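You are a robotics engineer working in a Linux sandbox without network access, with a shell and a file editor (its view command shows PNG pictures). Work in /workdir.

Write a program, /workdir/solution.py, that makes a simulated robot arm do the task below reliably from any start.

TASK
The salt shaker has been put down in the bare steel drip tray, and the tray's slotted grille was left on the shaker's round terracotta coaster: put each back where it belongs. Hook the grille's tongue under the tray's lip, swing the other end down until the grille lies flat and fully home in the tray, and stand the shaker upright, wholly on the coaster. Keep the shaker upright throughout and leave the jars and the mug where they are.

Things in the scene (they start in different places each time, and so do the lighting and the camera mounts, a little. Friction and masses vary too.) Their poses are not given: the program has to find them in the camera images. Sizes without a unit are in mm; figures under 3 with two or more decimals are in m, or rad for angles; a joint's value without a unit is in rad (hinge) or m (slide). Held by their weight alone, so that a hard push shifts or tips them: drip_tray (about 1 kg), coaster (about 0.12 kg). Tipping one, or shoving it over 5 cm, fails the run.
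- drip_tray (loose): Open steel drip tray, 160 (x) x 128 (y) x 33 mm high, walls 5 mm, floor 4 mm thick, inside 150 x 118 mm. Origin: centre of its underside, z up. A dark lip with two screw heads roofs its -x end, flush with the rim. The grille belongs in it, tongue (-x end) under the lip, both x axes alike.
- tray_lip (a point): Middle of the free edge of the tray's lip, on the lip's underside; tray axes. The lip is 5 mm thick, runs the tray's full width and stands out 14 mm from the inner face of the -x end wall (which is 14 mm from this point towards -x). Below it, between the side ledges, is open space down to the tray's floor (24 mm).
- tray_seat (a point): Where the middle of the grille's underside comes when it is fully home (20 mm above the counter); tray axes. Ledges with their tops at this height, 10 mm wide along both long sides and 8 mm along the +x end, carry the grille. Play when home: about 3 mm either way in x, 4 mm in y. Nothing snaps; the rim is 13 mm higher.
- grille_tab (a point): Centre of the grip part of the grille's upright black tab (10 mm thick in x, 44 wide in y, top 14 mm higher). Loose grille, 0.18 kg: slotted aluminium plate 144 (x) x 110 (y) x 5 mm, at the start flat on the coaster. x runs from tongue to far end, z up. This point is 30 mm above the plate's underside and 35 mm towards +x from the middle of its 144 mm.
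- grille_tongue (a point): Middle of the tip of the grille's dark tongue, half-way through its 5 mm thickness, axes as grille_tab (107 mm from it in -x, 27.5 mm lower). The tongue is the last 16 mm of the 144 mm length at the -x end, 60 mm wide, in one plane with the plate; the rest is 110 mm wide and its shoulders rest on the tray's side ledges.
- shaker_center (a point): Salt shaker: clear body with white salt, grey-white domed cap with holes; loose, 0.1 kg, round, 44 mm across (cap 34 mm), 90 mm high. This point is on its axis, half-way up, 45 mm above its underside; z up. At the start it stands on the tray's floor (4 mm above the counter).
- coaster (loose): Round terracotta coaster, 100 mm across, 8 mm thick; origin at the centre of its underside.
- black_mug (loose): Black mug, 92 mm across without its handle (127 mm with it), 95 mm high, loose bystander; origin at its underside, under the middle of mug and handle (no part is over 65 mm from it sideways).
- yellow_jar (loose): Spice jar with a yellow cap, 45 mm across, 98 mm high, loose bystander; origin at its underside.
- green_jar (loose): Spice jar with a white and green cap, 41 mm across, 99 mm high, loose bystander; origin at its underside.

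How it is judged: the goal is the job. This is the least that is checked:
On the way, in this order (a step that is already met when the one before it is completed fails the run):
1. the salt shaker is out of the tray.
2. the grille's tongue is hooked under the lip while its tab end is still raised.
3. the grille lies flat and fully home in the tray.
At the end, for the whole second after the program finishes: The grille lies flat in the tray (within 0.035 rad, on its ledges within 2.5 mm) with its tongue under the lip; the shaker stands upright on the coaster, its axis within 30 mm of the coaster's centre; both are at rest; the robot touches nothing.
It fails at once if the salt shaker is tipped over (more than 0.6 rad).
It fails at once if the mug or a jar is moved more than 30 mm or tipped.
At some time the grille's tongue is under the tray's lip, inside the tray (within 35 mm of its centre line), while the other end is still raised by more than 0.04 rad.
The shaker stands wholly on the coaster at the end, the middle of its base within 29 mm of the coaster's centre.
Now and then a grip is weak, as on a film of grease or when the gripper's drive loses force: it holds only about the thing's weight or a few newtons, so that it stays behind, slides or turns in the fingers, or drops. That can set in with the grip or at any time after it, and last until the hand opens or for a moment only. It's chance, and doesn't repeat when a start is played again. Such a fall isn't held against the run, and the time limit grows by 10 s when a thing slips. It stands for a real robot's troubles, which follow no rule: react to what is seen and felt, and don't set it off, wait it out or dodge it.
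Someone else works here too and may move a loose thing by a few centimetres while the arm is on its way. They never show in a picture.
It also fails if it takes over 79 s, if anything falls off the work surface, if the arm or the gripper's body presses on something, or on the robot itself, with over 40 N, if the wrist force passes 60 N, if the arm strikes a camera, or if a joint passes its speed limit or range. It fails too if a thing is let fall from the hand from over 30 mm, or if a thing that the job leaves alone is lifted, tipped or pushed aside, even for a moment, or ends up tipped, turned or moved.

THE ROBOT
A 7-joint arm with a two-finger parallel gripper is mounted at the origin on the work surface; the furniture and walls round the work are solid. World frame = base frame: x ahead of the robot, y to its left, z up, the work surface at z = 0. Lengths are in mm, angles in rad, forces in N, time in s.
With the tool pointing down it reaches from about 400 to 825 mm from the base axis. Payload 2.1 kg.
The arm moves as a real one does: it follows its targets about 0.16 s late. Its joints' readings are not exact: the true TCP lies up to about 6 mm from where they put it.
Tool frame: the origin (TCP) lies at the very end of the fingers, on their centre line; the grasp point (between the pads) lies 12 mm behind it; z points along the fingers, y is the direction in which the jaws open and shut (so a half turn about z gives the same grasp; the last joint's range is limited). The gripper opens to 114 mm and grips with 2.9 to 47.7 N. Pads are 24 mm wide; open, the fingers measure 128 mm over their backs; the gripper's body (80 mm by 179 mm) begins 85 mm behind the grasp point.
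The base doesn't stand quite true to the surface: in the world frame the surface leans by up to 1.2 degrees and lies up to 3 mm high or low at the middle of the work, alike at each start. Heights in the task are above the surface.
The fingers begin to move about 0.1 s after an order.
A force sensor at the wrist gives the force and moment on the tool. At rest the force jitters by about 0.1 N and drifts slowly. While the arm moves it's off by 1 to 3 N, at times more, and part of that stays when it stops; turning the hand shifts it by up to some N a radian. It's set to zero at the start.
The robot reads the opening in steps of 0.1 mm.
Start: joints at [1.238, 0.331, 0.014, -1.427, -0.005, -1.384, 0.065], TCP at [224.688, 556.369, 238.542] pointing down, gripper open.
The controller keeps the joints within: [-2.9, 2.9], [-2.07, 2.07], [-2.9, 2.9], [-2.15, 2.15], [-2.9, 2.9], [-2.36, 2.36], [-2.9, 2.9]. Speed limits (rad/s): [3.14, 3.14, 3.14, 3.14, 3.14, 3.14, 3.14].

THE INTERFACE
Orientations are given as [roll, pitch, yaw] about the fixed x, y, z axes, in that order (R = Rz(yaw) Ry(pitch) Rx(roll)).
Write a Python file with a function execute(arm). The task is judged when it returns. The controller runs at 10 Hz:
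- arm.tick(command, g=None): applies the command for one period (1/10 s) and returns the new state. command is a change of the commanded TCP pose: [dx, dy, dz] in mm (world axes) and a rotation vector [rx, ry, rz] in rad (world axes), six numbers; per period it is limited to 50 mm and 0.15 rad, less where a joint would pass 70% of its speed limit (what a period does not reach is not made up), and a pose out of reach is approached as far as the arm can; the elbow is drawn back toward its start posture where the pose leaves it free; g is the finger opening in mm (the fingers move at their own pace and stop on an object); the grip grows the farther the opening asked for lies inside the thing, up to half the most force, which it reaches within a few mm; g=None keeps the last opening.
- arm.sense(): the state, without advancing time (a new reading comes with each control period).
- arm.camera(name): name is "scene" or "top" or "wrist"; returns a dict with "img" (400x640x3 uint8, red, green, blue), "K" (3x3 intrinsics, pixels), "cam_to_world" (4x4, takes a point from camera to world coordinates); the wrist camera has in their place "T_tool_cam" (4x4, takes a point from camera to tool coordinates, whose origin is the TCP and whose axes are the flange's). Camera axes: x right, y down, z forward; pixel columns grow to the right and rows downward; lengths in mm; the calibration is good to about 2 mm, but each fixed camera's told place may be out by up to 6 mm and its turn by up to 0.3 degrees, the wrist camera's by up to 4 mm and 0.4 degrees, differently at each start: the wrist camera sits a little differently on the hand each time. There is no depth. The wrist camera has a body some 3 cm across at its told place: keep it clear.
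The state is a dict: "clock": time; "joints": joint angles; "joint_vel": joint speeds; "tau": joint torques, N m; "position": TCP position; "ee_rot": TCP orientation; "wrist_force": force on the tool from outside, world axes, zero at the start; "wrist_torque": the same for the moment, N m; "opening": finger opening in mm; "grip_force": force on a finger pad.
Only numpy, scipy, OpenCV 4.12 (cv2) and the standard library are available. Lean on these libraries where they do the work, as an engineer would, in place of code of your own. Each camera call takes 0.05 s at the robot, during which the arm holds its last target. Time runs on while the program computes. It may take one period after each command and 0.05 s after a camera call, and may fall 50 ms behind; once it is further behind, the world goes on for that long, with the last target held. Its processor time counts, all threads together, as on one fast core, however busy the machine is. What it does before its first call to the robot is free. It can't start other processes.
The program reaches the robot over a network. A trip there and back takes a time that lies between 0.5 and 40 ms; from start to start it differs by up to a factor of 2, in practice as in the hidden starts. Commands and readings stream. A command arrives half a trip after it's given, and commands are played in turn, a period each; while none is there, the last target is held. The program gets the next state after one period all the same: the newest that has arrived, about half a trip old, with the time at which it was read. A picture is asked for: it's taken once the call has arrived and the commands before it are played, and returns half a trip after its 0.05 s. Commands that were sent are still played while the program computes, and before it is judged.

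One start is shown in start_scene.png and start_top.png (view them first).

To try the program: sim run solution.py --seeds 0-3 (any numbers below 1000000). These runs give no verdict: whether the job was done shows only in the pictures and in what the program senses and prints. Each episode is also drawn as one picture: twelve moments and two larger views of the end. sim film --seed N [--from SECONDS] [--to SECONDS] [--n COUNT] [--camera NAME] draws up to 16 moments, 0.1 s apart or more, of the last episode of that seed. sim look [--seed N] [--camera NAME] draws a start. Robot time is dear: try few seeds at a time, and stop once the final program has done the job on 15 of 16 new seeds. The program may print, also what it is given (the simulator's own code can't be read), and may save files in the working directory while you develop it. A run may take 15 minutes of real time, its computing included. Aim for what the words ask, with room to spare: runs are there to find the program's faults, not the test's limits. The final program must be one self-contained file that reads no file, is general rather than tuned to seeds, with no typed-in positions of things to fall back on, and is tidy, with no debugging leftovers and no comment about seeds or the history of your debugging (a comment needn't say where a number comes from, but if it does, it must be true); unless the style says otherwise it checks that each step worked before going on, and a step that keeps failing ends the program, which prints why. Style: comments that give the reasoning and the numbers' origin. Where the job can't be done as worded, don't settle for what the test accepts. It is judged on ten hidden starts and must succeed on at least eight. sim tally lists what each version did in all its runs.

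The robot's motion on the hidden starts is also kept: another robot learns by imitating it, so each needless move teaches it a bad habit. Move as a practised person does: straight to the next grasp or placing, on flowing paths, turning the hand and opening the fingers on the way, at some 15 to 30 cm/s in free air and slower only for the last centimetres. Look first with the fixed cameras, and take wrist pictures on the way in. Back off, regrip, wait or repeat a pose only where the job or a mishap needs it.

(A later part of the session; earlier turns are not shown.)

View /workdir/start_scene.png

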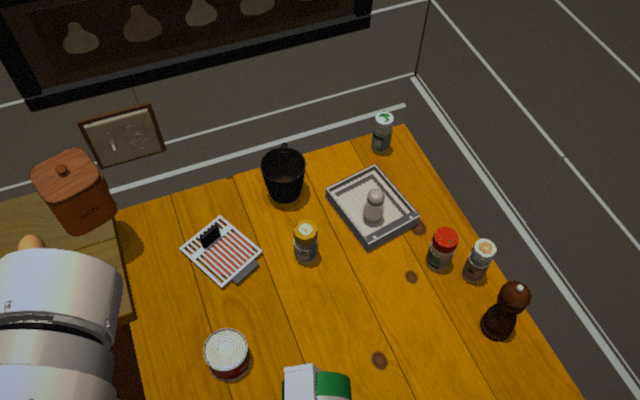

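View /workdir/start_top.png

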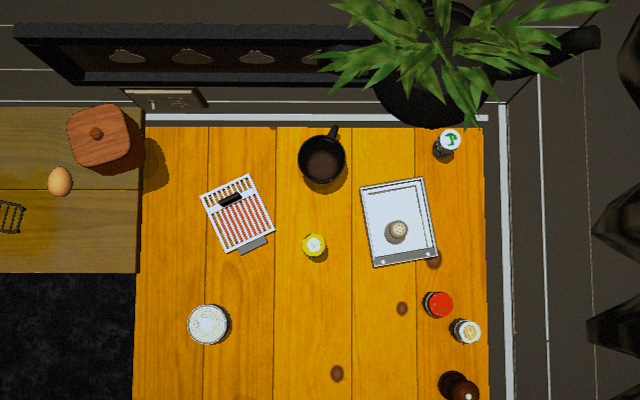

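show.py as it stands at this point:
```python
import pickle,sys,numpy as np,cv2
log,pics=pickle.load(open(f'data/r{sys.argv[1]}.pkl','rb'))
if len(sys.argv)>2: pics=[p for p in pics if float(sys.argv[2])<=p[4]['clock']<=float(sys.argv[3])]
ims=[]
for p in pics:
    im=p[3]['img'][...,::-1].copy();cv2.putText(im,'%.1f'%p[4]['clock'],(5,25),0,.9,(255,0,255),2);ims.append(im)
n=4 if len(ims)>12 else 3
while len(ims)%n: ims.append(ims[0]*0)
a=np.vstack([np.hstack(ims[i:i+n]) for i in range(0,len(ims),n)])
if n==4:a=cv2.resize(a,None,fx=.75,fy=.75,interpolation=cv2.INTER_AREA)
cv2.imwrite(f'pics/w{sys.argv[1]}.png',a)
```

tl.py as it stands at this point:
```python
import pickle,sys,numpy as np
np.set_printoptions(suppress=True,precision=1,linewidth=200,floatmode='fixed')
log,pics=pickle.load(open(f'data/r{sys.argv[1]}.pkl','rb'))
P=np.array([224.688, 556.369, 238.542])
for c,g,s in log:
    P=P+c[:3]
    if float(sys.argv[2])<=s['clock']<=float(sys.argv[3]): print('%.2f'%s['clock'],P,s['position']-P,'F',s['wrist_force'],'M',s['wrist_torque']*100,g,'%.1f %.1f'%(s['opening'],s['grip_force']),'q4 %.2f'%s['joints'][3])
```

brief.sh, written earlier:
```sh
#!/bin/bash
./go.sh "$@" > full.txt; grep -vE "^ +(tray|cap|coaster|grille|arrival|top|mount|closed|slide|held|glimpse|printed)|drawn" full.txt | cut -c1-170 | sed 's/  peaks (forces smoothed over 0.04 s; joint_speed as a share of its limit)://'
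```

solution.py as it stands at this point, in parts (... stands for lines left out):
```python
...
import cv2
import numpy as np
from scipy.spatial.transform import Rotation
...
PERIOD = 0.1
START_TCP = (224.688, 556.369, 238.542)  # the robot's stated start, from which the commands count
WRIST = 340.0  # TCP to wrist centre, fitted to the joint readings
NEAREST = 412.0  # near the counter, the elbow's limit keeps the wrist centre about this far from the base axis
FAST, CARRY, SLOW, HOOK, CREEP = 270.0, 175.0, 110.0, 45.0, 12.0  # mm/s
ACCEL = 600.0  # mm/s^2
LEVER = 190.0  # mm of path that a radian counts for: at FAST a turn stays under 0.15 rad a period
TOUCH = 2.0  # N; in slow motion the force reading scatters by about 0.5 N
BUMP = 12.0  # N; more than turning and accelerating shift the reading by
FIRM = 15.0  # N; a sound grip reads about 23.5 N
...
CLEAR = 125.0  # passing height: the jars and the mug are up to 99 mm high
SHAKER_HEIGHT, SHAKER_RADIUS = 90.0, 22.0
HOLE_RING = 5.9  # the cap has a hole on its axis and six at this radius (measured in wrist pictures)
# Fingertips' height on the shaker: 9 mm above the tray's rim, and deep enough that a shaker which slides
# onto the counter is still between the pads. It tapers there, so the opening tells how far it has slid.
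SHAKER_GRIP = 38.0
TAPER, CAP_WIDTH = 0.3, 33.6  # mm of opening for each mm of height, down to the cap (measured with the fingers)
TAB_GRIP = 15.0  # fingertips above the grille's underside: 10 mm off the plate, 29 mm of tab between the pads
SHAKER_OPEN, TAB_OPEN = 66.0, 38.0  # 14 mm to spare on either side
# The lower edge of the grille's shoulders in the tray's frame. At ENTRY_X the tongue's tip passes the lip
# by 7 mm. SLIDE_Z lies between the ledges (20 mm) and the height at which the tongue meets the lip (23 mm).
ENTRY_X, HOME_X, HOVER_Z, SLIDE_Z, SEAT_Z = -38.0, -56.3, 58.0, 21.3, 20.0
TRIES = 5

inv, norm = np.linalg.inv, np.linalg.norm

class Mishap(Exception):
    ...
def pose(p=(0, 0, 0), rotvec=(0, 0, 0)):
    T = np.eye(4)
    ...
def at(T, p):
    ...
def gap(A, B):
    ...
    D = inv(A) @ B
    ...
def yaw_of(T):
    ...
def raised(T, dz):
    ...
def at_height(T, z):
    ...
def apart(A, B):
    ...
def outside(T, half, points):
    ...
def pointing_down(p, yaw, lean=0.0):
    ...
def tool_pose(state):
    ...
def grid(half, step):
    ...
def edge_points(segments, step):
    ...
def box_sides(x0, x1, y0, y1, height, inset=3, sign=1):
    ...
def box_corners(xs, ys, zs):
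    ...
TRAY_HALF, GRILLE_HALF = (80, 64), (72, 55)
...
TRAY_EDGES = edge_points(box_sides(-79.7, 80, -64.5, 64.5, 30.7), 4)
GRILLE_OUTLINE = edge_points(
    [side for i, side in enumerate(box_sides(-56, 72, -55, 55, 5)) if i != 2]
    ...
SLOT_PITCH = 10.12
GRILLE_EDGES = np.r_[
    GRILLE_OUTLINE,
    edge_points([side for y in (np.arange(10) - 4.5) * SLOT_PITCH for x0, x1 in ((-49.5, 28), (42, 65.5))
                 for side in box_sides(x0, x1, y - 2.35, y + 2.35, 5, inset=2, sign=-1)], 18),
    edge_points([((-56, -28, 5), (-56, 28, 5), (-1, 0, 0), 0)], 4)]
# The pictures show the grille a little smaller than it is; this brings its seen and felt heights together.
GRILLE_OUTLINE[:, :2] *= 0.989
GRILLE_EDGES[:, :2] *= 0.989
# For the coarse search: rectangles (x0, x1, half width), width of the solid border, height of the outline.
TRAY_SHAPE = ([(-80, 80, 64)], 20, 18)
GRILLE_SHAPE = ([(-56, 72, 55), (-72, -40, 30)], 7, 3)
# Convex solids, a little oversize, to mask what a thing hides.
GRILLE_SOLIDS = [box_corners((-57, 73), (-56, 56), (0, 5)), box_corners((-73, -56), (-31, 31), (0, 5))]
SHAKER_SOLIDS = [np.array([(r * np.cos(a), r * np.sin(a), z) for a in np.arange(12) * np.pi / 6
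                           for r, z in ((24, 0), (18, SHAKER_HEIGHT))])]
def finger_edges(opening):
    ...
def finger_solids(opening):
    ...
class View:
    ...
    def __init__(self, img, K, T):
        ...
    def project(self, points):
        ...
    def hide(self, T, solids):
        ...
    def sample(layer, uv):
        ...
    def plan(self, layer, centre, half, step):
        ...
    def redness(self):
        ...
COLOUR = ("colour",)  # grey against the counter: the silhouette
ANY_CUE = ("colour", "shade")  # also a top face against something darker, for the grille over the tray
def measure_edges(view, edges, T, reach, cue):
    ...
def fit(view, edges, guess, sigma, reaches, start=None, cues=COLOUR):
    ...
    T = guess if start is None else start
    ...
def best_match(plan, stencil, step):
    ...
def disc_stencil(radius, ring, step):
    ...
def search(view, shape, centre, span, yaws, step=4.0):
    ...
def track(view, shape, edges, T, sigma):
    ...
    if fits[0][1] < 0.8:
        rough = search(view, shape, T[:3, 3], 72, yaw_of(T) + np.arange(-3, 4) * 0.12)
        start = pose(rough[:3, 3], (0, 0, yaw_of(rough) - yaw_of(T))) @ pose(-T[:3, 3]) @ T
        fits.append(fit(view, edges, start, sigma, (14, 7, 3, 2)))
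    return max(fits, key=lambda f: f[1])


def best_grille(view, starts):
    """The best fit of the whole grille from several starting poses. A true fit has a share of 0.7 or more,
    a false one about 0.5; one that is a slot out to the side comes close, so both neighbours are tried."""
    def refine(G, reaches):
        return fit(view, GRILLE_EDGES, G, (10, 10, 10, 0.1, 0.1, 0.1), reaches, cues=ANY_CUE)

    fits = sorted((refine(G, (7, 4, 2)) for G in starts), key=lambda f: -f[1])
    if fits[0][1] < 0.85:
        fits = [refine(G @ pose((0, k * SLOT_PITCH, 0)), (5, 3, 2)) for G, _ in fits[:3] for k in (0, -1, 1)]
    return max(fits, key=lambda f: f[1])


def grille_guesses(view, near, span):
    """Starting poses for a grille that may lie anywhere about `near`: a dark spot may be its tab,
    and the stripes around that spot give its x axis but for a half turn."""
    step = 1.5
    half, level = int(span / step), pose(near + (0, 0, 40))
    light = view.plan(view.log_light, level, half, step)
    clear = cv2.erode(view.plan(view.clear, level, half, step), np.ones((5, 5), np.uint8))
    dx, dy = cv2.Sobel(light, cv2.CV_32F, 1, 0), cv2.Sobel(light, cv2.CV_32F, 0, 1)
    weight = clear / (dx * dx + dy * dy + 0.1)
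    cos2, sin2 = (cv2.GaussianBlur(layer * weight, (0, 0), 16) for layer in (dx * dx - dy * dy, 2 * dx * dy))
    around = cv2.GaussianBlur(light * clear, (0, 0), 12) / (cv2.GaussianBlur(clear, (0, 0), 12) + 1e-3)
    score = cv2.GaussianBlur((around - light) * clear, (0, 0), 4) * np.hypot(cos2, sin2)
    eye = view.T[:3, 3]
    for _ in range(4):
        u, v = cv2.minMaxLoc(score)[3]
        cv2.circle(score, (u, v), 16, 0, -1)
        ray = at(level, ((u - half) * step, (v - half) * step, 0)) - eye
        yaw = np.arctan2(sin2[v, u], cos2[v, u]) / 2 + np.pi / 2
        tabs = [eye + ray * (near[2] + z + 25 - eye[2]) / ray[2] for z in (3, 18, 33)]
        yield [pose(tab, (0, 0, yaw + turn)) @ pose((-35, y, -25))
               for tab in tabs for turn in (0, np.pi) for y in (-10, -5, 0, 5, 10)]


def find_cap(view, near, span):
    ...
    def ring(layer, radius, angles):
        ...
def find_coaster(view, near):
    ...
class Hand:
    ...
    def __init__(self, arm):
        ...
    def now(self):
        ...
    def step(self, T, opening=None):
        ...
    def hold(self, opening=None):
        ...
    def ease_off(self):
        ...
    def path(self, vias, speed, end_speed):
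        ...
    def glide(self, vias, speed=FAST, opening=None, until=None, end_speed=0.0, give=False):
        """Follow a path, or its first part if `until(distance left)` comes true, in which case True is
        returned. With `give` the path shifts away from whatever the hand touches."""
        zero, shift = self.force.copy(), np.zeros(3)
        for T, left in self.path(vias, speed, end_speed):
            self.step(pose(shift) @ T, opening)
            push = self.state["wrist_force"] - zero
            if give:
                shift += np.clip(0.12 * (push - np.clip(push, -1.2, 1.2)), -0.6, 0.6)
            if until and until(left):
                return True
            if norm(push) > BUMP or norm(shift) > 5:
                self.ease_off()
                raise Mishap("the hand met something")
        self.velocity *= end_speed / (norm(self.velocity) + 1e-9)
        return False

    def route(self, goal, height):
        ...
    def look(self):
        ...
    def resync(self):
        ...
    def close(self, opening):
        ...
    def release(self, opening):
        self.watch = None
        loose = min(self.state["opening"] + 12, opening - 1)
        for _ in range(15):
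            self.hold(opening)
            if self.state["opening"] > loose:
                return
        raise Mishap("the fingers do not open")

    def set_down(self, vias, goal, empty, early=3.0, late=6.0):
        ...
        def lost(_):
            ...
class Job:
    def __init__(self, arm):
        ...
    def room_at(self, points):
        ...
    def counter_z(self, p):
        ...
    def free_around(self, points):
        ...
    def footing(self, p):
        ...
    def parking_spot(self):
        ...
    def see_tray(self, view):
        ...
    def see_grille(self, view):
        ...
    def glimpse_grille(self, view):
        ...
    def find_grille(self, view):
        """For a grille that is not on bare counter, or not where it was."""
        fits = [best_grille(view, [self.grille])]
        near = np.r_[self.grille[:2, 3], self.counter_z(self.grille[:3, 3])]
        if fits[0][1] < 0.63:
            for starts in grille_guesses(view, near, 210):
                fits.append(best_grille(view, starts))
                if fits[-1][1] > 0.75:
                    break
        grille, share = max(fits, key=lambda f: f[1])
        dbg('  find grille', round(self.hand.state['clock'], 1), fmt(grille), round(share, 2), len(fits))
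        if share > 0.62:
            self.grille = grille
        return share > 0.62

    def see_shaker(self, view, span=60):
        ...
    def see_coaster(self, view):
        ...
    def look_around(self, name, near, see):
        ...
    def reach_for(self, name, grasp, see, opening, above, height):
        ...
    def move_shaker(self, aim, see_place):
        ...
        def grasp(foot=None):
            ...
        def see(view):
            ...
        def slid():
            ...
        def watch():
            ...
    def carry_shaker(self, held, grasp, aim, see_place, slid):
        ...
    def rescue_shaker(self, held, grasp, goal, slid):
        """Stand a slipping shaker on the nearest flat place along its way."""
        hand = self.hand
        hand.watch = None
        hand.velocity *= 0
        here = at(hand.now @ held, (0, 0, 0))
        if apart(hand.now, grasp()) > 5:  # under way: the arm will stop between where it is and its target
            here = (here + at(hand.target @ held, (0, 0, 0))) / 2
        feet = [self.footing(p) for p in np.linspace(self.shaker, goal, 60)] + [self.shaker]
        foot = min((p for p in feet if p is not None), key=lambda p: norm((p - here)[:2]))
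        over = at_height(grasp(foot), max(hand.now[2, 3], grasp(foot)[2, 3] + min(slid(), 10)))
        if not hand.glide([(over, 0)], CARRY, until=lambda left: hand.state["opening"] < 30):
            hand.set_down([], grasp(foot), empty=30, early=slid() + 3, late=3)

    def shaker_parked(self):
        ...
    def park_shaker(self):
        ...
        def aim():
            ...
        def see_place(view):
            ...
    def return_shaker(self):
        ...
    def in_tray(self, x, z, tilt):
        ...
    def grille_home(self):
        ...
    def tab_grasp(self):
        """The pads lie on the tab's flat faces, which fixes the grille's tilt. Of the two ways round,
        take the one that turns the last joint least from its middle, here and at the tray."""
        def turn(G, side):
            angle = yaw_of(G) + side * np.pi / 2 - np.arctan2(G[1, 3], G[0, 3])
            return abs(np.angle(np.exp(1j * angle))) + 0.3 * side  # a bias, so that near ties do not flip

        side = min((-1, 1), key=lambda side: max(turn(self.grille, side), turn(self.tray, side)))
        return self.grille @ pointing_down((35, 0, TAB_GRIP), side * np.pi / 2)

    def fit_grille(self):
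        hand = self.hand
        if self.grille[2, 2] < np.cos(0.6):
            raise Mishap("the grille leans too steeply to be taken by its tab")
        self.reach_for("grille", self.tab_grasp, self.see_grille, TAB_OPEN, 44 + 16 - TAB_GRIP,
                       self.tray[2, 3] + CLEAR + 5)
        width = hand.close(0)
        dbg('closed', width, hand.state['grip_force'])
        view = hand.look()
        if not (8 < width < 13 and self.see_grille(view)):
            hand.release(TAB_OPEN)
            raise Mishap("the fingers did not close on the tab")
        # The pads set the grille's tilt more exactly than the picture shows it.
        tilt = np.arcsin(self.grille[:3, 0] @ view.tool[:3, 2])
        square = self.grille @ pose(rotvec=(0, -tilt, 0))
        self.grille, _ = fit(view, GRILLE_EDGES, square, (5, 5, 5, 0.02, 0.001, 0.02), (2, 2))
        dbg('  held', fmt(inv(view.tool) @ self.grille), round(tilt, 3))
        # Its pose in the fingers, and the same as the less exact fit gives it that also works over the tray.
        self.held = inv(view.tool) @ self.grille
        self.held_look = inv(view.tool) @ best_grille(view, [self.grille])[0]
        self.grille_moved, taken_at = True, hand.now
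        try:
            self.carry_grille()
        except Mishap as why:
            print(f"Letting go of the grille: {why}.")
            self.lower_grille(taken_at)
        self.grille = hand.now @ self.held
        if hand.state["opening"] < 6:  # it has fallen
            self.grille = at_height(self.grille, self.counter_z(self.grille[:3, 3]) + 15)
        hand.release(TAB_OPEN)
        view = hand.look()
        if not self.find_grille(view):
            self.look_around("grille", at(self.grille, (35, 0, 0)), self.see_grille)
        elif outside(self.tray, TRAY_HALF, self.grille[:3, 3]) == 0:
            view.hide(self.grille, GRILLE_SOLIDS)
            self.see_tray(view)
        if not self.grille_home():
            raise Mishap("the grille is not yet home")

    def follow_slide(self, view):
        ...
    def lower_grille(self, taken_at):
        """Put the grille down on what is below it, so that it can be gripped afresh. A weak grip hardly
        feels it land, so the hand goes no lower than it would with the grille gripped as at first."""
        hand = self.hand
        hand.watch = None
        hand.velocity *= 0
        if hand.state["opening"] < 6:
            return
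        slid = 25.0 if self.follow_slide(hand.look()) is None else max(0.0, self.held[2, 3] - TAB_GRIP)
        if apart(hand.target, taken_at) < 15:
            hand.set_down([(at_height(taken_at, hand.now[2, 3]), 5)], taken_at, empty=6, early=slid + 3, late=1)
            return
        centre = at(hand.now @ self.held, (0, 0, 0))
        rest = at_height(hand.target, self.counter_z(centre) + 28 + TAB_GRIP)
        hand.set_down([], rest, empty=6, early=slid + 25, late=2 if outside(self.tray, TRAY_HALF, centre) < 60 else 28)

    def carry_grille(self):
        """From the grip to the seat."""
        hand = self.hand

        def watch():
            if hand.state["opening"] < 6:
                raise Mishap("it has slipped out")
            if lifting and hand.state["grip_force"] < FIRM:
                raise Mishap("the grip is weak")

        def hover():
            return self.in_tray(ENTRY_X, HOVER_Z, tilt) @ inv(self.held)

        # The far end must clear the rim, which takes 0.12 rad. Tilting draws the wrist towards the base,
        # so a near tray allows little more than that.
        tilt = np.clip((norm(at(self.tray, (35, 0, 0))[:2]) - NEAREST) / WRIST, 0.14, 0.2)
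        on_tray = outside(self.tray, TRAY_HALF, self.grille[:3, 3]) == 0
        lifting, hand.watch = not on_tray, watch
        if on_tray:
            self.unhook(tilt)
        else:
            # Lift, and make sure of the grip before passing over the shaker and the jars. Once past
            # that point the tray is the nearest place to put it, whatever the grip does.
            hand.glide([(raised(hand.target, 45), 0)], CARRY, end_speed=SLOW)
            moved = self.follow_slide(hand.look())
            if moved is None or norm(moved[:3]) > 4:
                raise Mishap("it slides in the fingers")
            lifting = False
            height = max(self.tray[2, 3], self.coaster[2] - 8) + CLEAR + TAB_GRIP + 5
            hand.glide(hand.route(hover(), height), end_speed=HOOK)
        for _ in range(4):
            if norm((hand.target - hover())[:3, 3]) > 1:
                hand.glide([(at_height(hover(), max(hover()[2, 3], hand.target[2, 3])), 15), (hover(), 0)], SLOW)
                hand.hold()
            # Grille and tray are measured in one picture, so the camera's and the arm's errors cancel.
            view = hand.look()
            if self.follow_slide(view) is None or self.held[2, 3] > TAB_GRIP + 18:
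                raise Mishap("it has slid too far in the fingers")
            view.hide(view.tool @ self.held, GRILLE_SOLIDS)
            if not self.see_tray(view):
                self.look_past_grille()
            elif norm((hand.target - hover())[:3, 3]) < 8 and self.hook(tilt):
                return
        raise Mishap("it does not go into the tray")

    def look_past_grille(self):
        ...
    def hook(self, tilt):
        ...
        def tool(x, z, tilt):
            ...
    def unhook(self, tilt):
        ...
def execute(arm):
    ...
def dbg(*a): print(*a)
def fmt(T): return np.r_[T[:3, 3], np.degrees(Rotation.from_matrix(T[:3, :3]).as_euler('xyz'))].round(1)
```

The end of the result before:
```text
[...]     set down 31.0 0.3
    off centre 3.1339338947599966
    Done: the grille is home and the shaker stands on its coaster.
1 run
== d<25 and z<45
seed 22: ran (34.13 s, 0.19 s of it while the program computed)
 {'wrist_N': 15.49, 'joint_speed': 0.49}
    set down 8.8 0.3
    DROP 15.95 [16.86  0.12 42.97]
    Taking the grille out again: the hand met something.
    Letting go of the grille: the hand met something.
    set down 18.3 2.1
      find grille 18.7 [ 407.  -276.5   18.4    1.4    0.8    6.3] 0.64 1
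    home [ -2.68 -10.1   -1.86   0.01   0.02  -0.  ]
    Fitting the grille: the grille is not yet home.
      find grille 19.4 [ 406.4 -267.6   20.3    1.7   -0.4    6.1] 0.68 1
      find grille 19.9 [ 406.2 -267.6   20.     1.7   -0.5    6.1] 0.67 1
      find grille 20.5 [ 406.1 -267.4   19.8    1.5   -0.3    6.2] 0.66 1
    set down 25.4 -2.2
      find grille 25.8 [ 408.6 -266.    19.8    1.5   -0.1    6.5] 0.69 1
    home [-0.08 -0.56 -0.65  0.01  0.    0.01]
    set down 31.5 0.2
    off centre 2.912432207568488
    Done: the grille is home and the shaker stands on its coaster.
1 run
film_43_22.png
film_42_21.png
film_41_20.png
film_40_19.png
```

```bash
cd /workdir; python3 show.py 21 13 21; python3 show.py 22 15 26; python3 tl.py 21 14.5 17.5;echo; python3 tl.py 22 15.8 19; cat full21.txt | sed -n 22,50p
```

View /workdir/pics/w21.png

View /workdir/pics/w22.png

```text
14.59 [501.6  29.8  67.3] [ 9.0 -1.1 11.5] F [-6.2 -0.5 26.0] M [-26.2 -22.9  -6.9] 38.0 18.4 13.0 q4 -2.05
14.96 [501.6  29.8  70.4] [13.1 -1.6  6.4] F [-1.1 -0.9 19.0] M [ -25.8 -109.8   -2.8] None 38.1 9.3 q4 -2.05
15.06 [501.6  29.8  79.4] [12.3 -1.5 -2.5] F [-0.7 -1.3 18.0] M [ -23.9 -106.5   -3.1] None 38.1 8.9 q4 -2.05
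15.16 [501.6  29.8  90.0] [  6.3  -0.0 -12.5] F [-1.2 -0.9  8.0] M [ -7.3 -30.2  -0.7] None 38.1 4.0 q4 -2.05
15.26 [507.8  29.8  78.6] [-8.8 -0.6  0.3] F [-1.4 -0.8 -0.5] M [-2.9 23.0 -1.0] None 38.0 0.0 q4 -2.05
15.36 [507.8  29.8  81.7] [-5.2 -0.2 -1.1] F [-0.3 -0.5 -0.0] M [1.2 7.9 0.4] None 38.0 0.0 q4 -2.04
15.46 [507.8  29.8  90.0] [-2.7  0.2 -9.3] F [-0.2 -0.7 -0.6] M [ 1.9 10.3  1.0] None 38.0 0.0 q4 -2.04
15.56 [507.8  29.8  96.2] [ -1.5  -0.2 -12.5] F [-0.6 -0.7 -0.5] M [ 1.9 11.6  0.3] None 38.0 0.0 q4 -2.03
15.66 [507.8  29.8  98.5] [-0.7 -0.4 -8.8] F [-0.1 -0.4  0.2] M [ 0.3 10.1  0.1] None 38.0 0.0 q4 -2.02
15.76 [507.9  29.8  98.5] [-0.2 -0.2 -3.8] F [ 0.1 -0.6  0.2] M [ 1.7 10.7 -0.2] 66.0 38.0 0.0 q4 -2.01
15.86 [508.2  29.7  98.5] [-0.3 -0.0 -1.5] F [-0.4 -0.9  0.2] M [ 2.1 10.2 -1.1] 66.0 43.5 0.0 q4 -2.01
15.96 [508.6  29.6  98.5] [-0.8  0.2 -0.6] F [-0.6 -0.3 -0.1] M [ 0.4 11.0 -0.0] 66.0 55.9 0.0 q4 -2.01
16.06 [509.1  29.5  98.5] [-1.3 -0.1 -0.3] F [-0.9 -0.9  0.1] M [ 2.3 11.1 -0.3] 66.0 64.6 0.0 q4 -2.01
16.16 [509.8  29.3  98.5] [-1.4  0.1 -0.0] F [-0.7 -0.4  0.1] M [ 0.6 10.5  0.6] 66.0 65.8 0.0 q4 -2.01
16.26 [510.5  29.1  98.5] [-1.8  0.1 -0.2] F [-0.5 -0.6 -0.9] M [-0.5 10.3  0.4] 66.0 66.0 0.0 q4 -2.01
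16.36 [511.2  28.9  98.5] [-1.8  0.1 -0.4] F [ 0.4 -0.4 -0.5] M [-0.3 10.6 -0.6] 66.0 66.0 0.0 q4 -2.01
16.46 [512.0  28.8  98.5] [-1.8  0.0  0.0] F [-0.4 -0.8 -0.5] M [-2.4 10.6  1.0] 66.0 66.0 0.0 q4 -2.01
16.56 [512.7  28.6  98.5] [-1.5  0.0  1.2] F [-0.8 -1.1 -0.1] M [-3.8 10.6  1.5] 66.0 66.0 0.0 q4 -2.00
16.66 [513.4  28.4  98.5] [-1.3 -0.0  1.7] F [-0.6 -0.7  0.1] M [-3.1 10.8  1.8] 66.0 66.0 0.0 q4 -1.99
16.76 [514.1  28.2  98.5] [-1.3 -0.1  1.8] F [-0.6 -1.4 -0.0] M [-3.6 10.1  0.9] 66.0 66.0 0.0 q4 -1.99
16.86 [514.8  28.0  98.5] [-1.2 -0.1  1.9] F [-0.5 -0.9  0.1] M [-5.2  9.8  2.1] 66.0 66.0 0.0 q4 -1.97
16.96 [515.6  27.9  98.5] [-1.2 -0.1  1.9] F [ 0.1 -0.9 -0.4] M [-5.9  8.6  1.3] 66.0 66.0 0.0 q4 -1.96
17.06 [516.3  27.7  98.5] [-1.2 -0.1  1.9] F [ 0.2 -0.6  0.6] M [-4.2  8.6  1.2] 66.0 66.0 0.0 q4 -1.95
17.16 [517.0  27.5  98.5] [-1.1 -0.1  1.9] F [ 1.1 -0.7  0.5] M [-6.4  6.0  1.2] 66.0 66.0 0.0 q4 -1.94
17.26 [517.7  27.3  98.5] [-1.1 -0.1  1.9] F [ 0.5 -1.1  0.2] M [-5.4  5.8  1.8] 66.0 66.0 0.0 q4 -1.93
17.36 [518.5  27.1  98.5] [-1.1  0.2  1.9] F [ 0.1 -0.2 -0.5] M [-6.7  5.3  1.2] 66.0 66.0 0.0 q4 -1.91
17.46 [519.2  27.0  98.5] [-1.1  0.2  1.9] F [ 0.5 -0.6 -0.1] M [-6.2  4.7  1.3] 66.0 66.0 0.0 q4 -1.90

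15.85 [ 455.2 -261.6   64.8] [0.1 0.1 9.7] F [ 0.9  1.2 -1.6] M [-1.7 12.3  5.3] None 9.9 23.8 q4 -1.93
15.95 [ 454.6 -261.6   60.6] [0.5 0.0 8.4] F [ 0.6  0.9 -1.7] M [-2.1 13.8  4.8] None 9.9 23.8 q4 -1.94
16.05 [ 450.9 -262.0   58.8] [4.0 0.4 5.6] F [ 1.2  1.4 -1.7] M [-1.9 12.1  6.1] 16 9.9 23.8 q4 -1.94
16.15 [ 446.6 -262.4   58.7] [7.1 0.4 2.8] F [ 2.2  1.0 -0.8] M [-0.4 -5.4  6.0] 16 13.6 0.0 q4 -1.95
16.25 [ 442.4 -262.9   58.5] [8.1 0.4 0.5] F [1.7 0.6 0.6] M [-1.9 -2.5  5.3] 0 15.7 0.2 q4 -1.95
16.35 [ 438.3 -263.4   58.3] [ 7.8  0.7 -0.5] F [1.5 0.7 0.5] M [-1.4 -0.3  5.9] 0 11.4 0.2 q4 -1.96
16.45 [ 437.5 -263.4   56.7] [4.9 0.7 1.2] F [0.7 1.4 1.5] M [-1.0 14.9  6.0] 0 10.6 23.7 q4 -1.97
16.55 [ 438.1 -263.3   55.1] [1.8 0.4 2.5] F [1.7 0.9 1.3] M [-5.5  9.7  4.9] None 10.5 23.6 q4 -1.97
16.65 [ 438.6 -263.2   53.5] [-0.7  0.3  3.0] F [2.3 1.1 1.6] M [-2.4 -5.6  4.6] None 10.5 23.5 q4 -1.97
16.75 [ 439.1 -263.2   51.9] [-0.8  0.2  3.2] F [1.9 1.8 1.7] M [ 3.8 -7.8  5.8] None 10.5 23.5 q4 -1.96
16.85 [ 439.6 -263.1   50.3] [-0.7  0.1  3.1] F [2.0 1.5 1.3] M [ 3.6 -7.7  6.4] None 10.5 23.4 q4 -1.94
16.95 [ 440.2 -263.0   48.7] [-0.7 -0.0  2.9] F [1.7 1.3 0.8] M [ 4.2 -7.2  5.3] None 10.5 23.4 q4 -1.93
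17.05 [ 440.7 -262.9   47.1] [-0.7 -0.2  2.9] F [2.2 1.4 0.9] M [ 11.1 -11.6   4.9] None 10.5 23.4 q4 -1.92
17.15 [ 441.2 -262.8   45.4] [-0.8 -0.9  3.1] F [1.8 2.2 4.1] M [ 23.2 -19.3   5.6] None 10.3 23.3 q4 -1.91
17.25 [ 441.7 -262.8   44.1] [-1.5 -1.1  4.3] F [ 0.9  2.1 10.2] M [ 24.4 -15.9   2.1] None 10.1 23.4 q4 -1.89
17.35 [ 442.1 -262.7   43.5] [-1.8 -1.5  4.7] F [-1.0  3.1 14.0] M [45.4 33.5  1.4] None 10.0 23.7 q4 -1.88
17.45 [ 440.2 -264.2   49.4] [ 0.6 -0.8 -1.3] F [-1.5  2.9 15.0] M [42.9 41.3  1.5] None 9.9 23.8 q4 -1.87
17.55 [ 439.9 -264.3   50.7] [ 1.0 -0.9 -2.5] F [0.5 0.5 3.5] M [ 5.2 -5.7  0.9] None 9.9 23.8 q4 -1.86
17.65 [ 439.2 -264.4   53.3] [ 1.8 -0.7 -4.9] F [ 1.2  1.2 -1.3] M [ 6.4 -5.4  5.5] None 9.9 23.7 q4 -1.86
17.75 [ 441.0 -265.1   49.5] [-0.6  0.6  0.0] F [ 1.2  0.8 -1.6] M [ 2.2 -7.0  4.6] None 9.9 23.7 q4 -1.87
18.00 [ 441.0 -265.1   48.0] [-1.3  0.5  1.6] F [0.4 1.7 0.8] M [ 4.9 25.4  2.7] None 9.9 23.8 q4 -1.89
18.10 [ 441.0 -265.1   45.6] [-0.8  0.2  3.5] F [0.3 1.4 1.7] M [ 5.5 35.2  1.4] None 10.0 24.0 q4 -1.89
18.20 [ 441.0 -265.1   44.0] [-0.3  0.0  4.2] F [0.2 2.0 5.7] M [13.6 45.7  0.9] None 10.1 24.2 q4 -1.89
18.30 [ 440.7 -265.1   49.4] [ 0.8 -0.7 -1.3] F [-0.5  2.5 10.2] M [24.7 61.0  3.5] None 10.1 24.3 q4 -1.89
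18.40 [ 440.7 -265.1   49.4] [ 0.8 -0.8 -1.2] F [0.6 1.4 3.5] M [ 4.2 45.6  2.6] 38.0 10.1 24.2 q4 -1.89
18.50 [ 440.7 -265.1   49.4] [ 0.7 -0.3 -0.9] F [1.2 1.1 0.0] M [ 1.3 -0.0  5.7] 38.0 14.6 0.0 q4 -1.89
18.60 [ 440.7 -265.1   49.4] [ 0.3  0.1 -0.7] F [1.1 1.0 0.1] M [-0.3  0.9  5.4] 38.0 26.8 0.0 q4 -1.89
18.78 [ 441.0 -266.7   49.4] [-0.4  1.8 -0.4] F [1.3 1.0 0.3] M [-1.3 -0.0  4.7] 38.0 37.7 0.0 q4 -1.89
18.88 [ 441.9 -271.1   48.0] [-3.2  6.6  1.0] F [ 0.1  1.5 -0.0] M [3.8 6.4 5.1] 38.0 38.0 0.0 q4 -1.89
18.98 [ 442.2 -273.2   41.0] [-2.2  5.7  8.2] F [0.7 1.1 0.8] M [ 0.0 -0.5  5.9] 38.0 38.0 0.0 q4 -1.87
      grille 11.0 [ 420.3 -270.5    9.1    1.2   -1.    29. ] 1.0
      held [   1.    34.2   13.4 -179.8    0.   -90.1] -0.012
      slide [-0.04 -0.04 -0.03  0.   -0.   -0.  ] 0.99
      slide [ 0.1   0.3  -0.3   0.01  0.   -0.  ] 0.79
      tray 13.8 [454.7  40.6   8.8   0.6   0.3 -13.4] 0.97
    DROP 13.7917 [18.55  0.6  80.32]
    Letting go of the grille: it has slipped out.
      find grille 14.7 [489.6  34.3  39.9   0.8   2.3 -13.5] 0.8 2
      tray 14.7 [455.5  40.7   8.8   0.6   0.3 -13.3] 0.97
    home [34.44  1.93 13.73  0.    0.03 -0.  ]
    Fitting the grille: the grille is not yet home.
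    Fitting the grille: the hand met something.
      grille 18.3 [491.6  43.8  72.7   0.8   1.9 -13.7] 0.61
      find grille 18.3 [495.7  33.4  35.2   0.9  -8.  -13.9] 0.8 2
      grille 19.4 [455.   52.5  54.7   0.4  -8.5 -13. ] 0.48
      find grille 19.4 [495.7  33.1  34.5   0.7  -7.6 -13.9] 0.76 1
      arrival [ 0.51  0.21 -3.05 -0.01  0.    0.  ]
    closed 9.9 23.83882462978363
      grille 20.0 [444.3  54.3  34.2   0.6  -7.6 -13.1] 0.43
      find grille 20.0 [494.8  33.4  34.1   1.3  -7.8 -13.8] 0.77 1
      held [   0.3  -34.9   16.2 -179.8    0.    89.8] 0.002
      slide [ 0.2   0.03  0.1   0.01  0.01 -0.  ] 0.7
      tray 21.8 [455.5  40.4   8.8   0.6   0.3 -13.4] 0.97
    set down 24.5 -2.5
      find grille 24.9 [455.7  40.7  27.7   2.6   0.  -13.8] 0.71 1
      tray 24.9 [455.4  41.    8.8   0.7   0.3 -13.3] 0.89
    home [ 0.27  0.05  1.44  0.03 -0.   -0.01]
      coaster [ 418.21 -264.55    9.61] 0.93
      cap 27.0 [456.45 -88.29  95.86] 0.21
```

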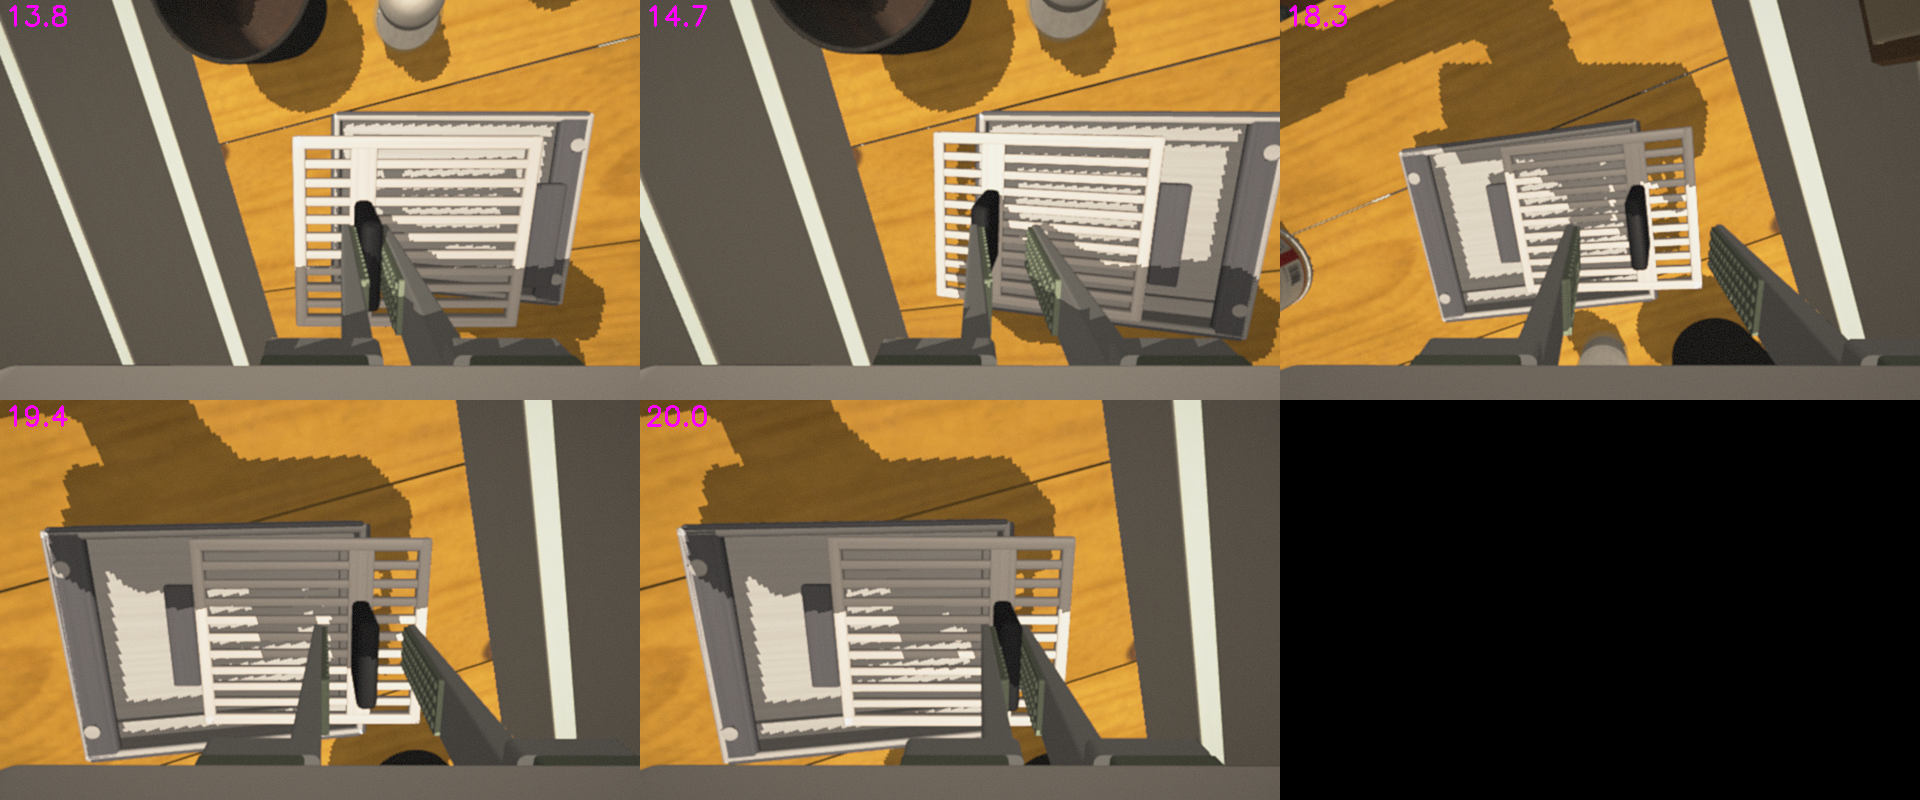

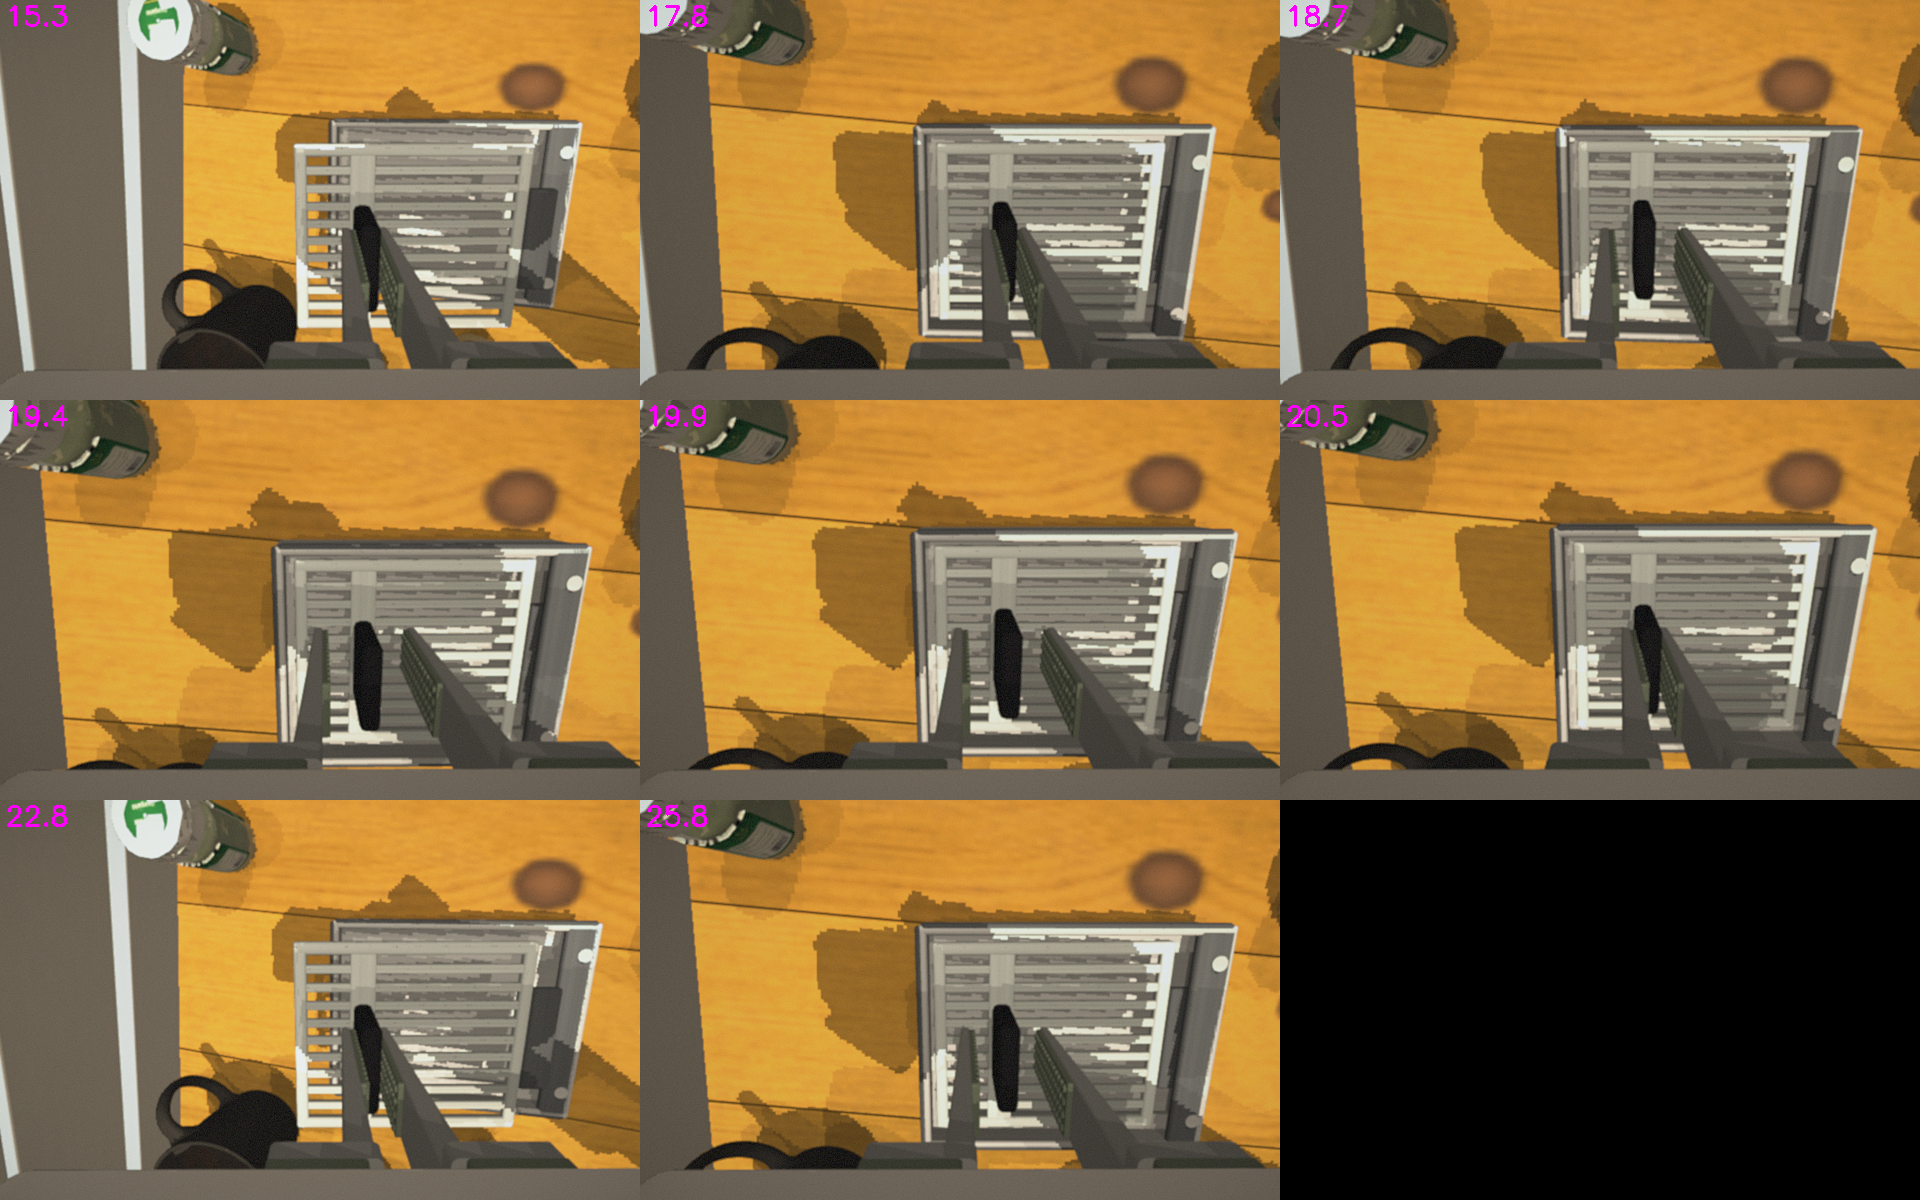

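```bash
cd /workdir; python3 - <<'E'
s=open('solution.py').read()
def rep(a,b):
    global s
    assert s.count(a)==1,(a,s.count(a))
    s=s.replace(a,b)
def between(a,b,new):
    global s
    i=s.index(a);j=s.index(b,i);s=s[:i]+new+s[j:]
between("def best_grille(","def grille_guesses(",'''def best_grille(view, starts):
    """The best fit of the whole grille from several starting poses. A true fit has a share of about 0.65
    or more, a false one about 0.5. One that is a slot out to the side comes close to the true one, so both
    neighbours are tried, and a fit loses up to 0.3 if the ends of its tab are not black in the picture."""
    def refine(G, reaches):
        G, share = fit(view, GRILLE_EDGES, G, (10, 10, 10, 0.1, 0.1, 0.1), reaches, cues=ANY_CUE)
        tab, bar = (view.project(at(G, points)) for points in (TAB_ENDS, TAB_BAR))
        grey = view.sample(view.light, tab) > 0.6 * np.median(view.sample(view.light, bar))
        return G, share - 0.3 * np.mean(grey * view.sample(view.clear, tab))

    fits = sorted((refine(G, (7, 4, 2)) for G in starts), key=lambda f: -f[1])
    if fits[0][1] < 0.85:
        fits = [refine(G @ pose((0, k * SLOT_PITCH, 0)), (5, 3, 2)) for G, _ in fits[:3] for k in (0, -1, 1)]
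    return max(fits, key=lambda f: f[1])


''')
rep("# For the coarse search","TAB_ENDS, TAB_BAR = box_corners((35,), (-18, 18), (9, 24, 38)), box_corners((35,), (-50, -42, 42, 50), (5,))\n# For the coarse search")
rep("        fits = [best_grille(view, [self.grille])]\n","""        on_tray = outside(self.tray, TRAY_HALF, self.grille[:3, 3]) == 0
        fits = [best_grille(view, [self.grille] + [self.in_tray(-56, SEAT_Z, 0)] * int(on_tray))]
""")
between("        \"\"\"The pads lie on the tab's flat faces","        return self.grille @ pointing_down",'''        """The pads lie on the tab's flat faces, which fixes the grille's tilt. Of the two ways round, take
        the one that turns the hand least, unless the last joint would near its limit here or at the tray."""
        def last_joint(T, turn=0.0):
            return np.angle(np.exp(1j * (np.arctan2(T[1, 3], T[0, 3]) - yaw_of(T) - turn)))

        def cost(side):
            here, there = (last_joint(T, side * np.pi / 2) for T in (self.grille, self.tray))
            return abs(here - last_joint(self.hand.target)) + 10 * (max(abs(here), abs(there)) > 2.45)

        side = min((-1, 1), key=cost)
''')
rep('''        zero, shift = self.force.copy(), np.zeros(3)
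        for T, left in self.path(vias, speed, end_speed):
            self.step(pose(shift) @ T, opening)
''','''        zero, shift = self.force.copy(), np.zeros(3)
        for T, left in self.path(vias, speed, end_speed):
            last = norm(self.state["wrist_force"] - zero)
            self.step(pose(shift) @ T, opening)
''')
rep('''            if norm(push) > BUMP or norm(shift) > 5:
                self.ease_off()
''','''            if norm(push) > max(BUMP, last) or norm(shift) > 5:
                self.ease_off()
                self.force = zero
''')
rep('''        if hand.state["opening"] < 6:
            return
        slid =''','''        if hand.state["opening"] < TAB_LOST:  # it has fallen: keep the fingers from coming down on it
            hand.step(raised(hand.now, 10))
            hand.glide([(raised(hand.target, 15), 0)], CARRY, TAB_OPEN)
            return True
        slid =''')
s=s.replace('["opening"] < 6','["opening"] < TAB_LOST').replace("empty=6","empty=TAB_LOST").replace('["opening"] < 30','["opening"] < SHAKER_LOST').replace("empty=30","empty=SHAKER_LOST")
rep("# The lower edge of the grille's","SHAKER_LOST, TAB_LOST = 30.0, 8.5  # openings below which the fingers hold nothing\n# The lower edge of the grille's")
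rep('''        try:
            self.carry_grille()
        except Mishap as why:
            print(f"Letting go of the grille: {why}.")
            self.lower_grille(taken_at)
        self.grille = hand.now @ self.held
        if hand.state["opening"] < TAB_LOST:  # it has fallen
            self.grille = at_height(self.grille, self.counter_z(self.grille[:3, 3]) + 15)
        hand.release(TAB_OPEN)
''','''        try:
            self.carry_grille()
        except Mishap as why:
            print(f"Letting go of the grille: {why}.")
            self.lower_grille(taken_at)
        self.grille = hand.now @ self.held
        if hand.state["opening"] < TAB_LOST:  # it has fallen: keep the fingers from coming down on it
            self.grille = at_height(self.grille, self.counter_z(self.grille[:3, 3]) + 15)
            hand.step(raised(hand.now, 12))
            hand.glide([(raised(hand.target, 15), 0)], CARRY)
        hand.release(TAB_OPEN)
''')
rep('''        if hand.state["opening"] < TAB_LOST:  # it has fallen: keep the fingers from coming down on it
            hand.step(raised(hand.now, 10))
            hand.glide([(raised(hand.target, 15), 0)], CARRY, TAB_OPEN)
            return True
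''','''        if hand.state["opening"] < TAB_LOST:
            return
''')
rep('''            hand.step(raised(hand.now, 12))''','''            hand.watch = None
            hand.step(raised(hand.now, 12))''')
rep("        loose = min(self.state[\"opening\"] + 12, opening - 1)","        loose = min(max(self.state[\"opening\"], 10) + 12, opening - 1)")
open('solution.py','w').write(s)
E
cat > sdrop.tpl <<'E'

_st={'n':None,'job':None}
_oi=Job.__init__
def _ni(self,arm): _st['job']=self;_oi(self,arm)
Job.__init__=_ni
_os=Hand.step
def _ns(self,T,opening=None):
    j=_st['job']
    if _st['n'] is None and self.watch is not None and self.state['opening']>30:
        p=self.now[:3,3]-(0,0,38);z=p[2]-j.counter_z(p);d=norm((p-j.shaker)[:2]);out=outside(j.tray,TRAY_HALF,p);c=norm((p-j.coaster)[:2]);second=j.grille_moved
        if COND: _st['n']=0;print('DROP',self.state['clock'],z,d,out,c)
    if _st['n'] is not None and _st['n']<3:
        _st['n']+=1
        if opening is None: opening=42 if _st['n']<2 else 28
    _os(self,T,opening)
Hand.step=_ns
E
i=23; for c in "second and d>20" "second and c<100" "z>35" "d>25"; do sed "s/COND/$c/" sdrop.tpl > drop.txt; echo "== $c"; ./brief.sh $i drop.txt; cp full.txt full$i.txt; i=$((i+1)); done; ls -t pics | head -4
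```

```text
== second and d>20
seed 23: ran (31.97 s, 0.05 s of it while the program computed)
 {'wrist_N': 22.41, 'joint_speed': 0.47}
    set down 7.4 -0.6
    set down 16.8 -0.1
      find grille 17.2 [453.5  43.   27.1   1.4   0.7 -12.8] 0.81 1
    home [-0.11  0.28  0.03  0.01 -0.   -0.  ]
    DROP 21.5667 16.69899791632691 23.4036221880258 107.48762855194235 137.74465274342268
    Setting the shaker down: it is slipping.
    Standing the shaker on the coaster: the hand met something.
    Standing the shaker on the coaster: the shaker was not where expected.
    set down 29.4 1.0
    off centre 3.5226159670866357
    Done: the grille is home and the shaker stands on its coaster.
1 run
== second and c<100
seed 24: ran (32.62 s)
 {'wrist_N': 17.0, 'joint_speed': 0.42}
    set down 8.8 -1.6
    set down 17.9 -0.7
      find grille 18.3 [ 415.1 -281.2   19.8    1.1    0.3    0.7] 0.77 1
    home [ 0.84  1.52 -0.04 -0.    0.   -0.01]
    DROP 22.9083 18.879180688281608 81.60054205511071 157.2489926778788 93.40546171522499
    Setting the shaker down: it is slipping.
    set down 24.5 12.4
    off centre 93.03368815563024
    Standing the shaker on the coaster: the shaker is not yet in the middle of the coaster.
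    Setting the shaker down: it is slipping.
    set down 26.7 -1.3
    off centre 93.75518036177381
    Standing the shaker on the coaster: the shaker is not yet in the middle of the coaster.
    set down 30.0 2.4
    off centre 0.6271082100282123
    Done: the grille is home and the shaker stands on its coaster.
1 run
== z>35
seed 25: ran (31.1 s, 0.1 s of it while the program computed)
 {'wrist_N': 12.0, 'joint_speed': 0.47}
    DROP 5.5083 36.10599637186699 3.7075919761576097 0.0 317.8350775274307
    Setting the shaker down: it is slipping.
    set down 7.2 24.3
    Parking the shaker: the shaker is not yet clear of the tray and the grille.
    set down 12.9 -2.1
    set down 22.1 -0.7
      find grille 22.4 [437.3  18.3  25.7   1.2   1.2  -4.4] 0.84 1
    home [-0.25 -0.81 -0.65  0.01  0.02  0.  ]
    set down 28.5 0.1
    off centre 2.4367320140351687
    Done: the grille is home and the shaker stands on its coaster.
1 run
== d>25
seed 26: ran (30.72 s)
 {'wrist_N': 27.08, 'joint_speed': 0.46}
    DROP 5.6583 43.2180944709624 25.811614858202123 0.0 282.0519267363683
    Setting the shaker down: it is slipping.
    set down 6.9 14.1
    Parking the shaker: the shaker is not yet clear of the tray and the grille.
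    set down 12.9 3.7
    set down 21.9 -1.0
      find grille 22.3 [446.6  31.1  26.5   1.6  -0.1   7.7] 0.73 1
    home [-0.78  0.27  0.16  0.01 -0.   -0.  ]
    set down 28.1 4.6
    off centre 1.9818225910058467
    Done: the grille is home and the shaker stands on its coaster.
1 run
film_47_26.png
film_46_25.png
film_45_24.png
film_44_23.png
```

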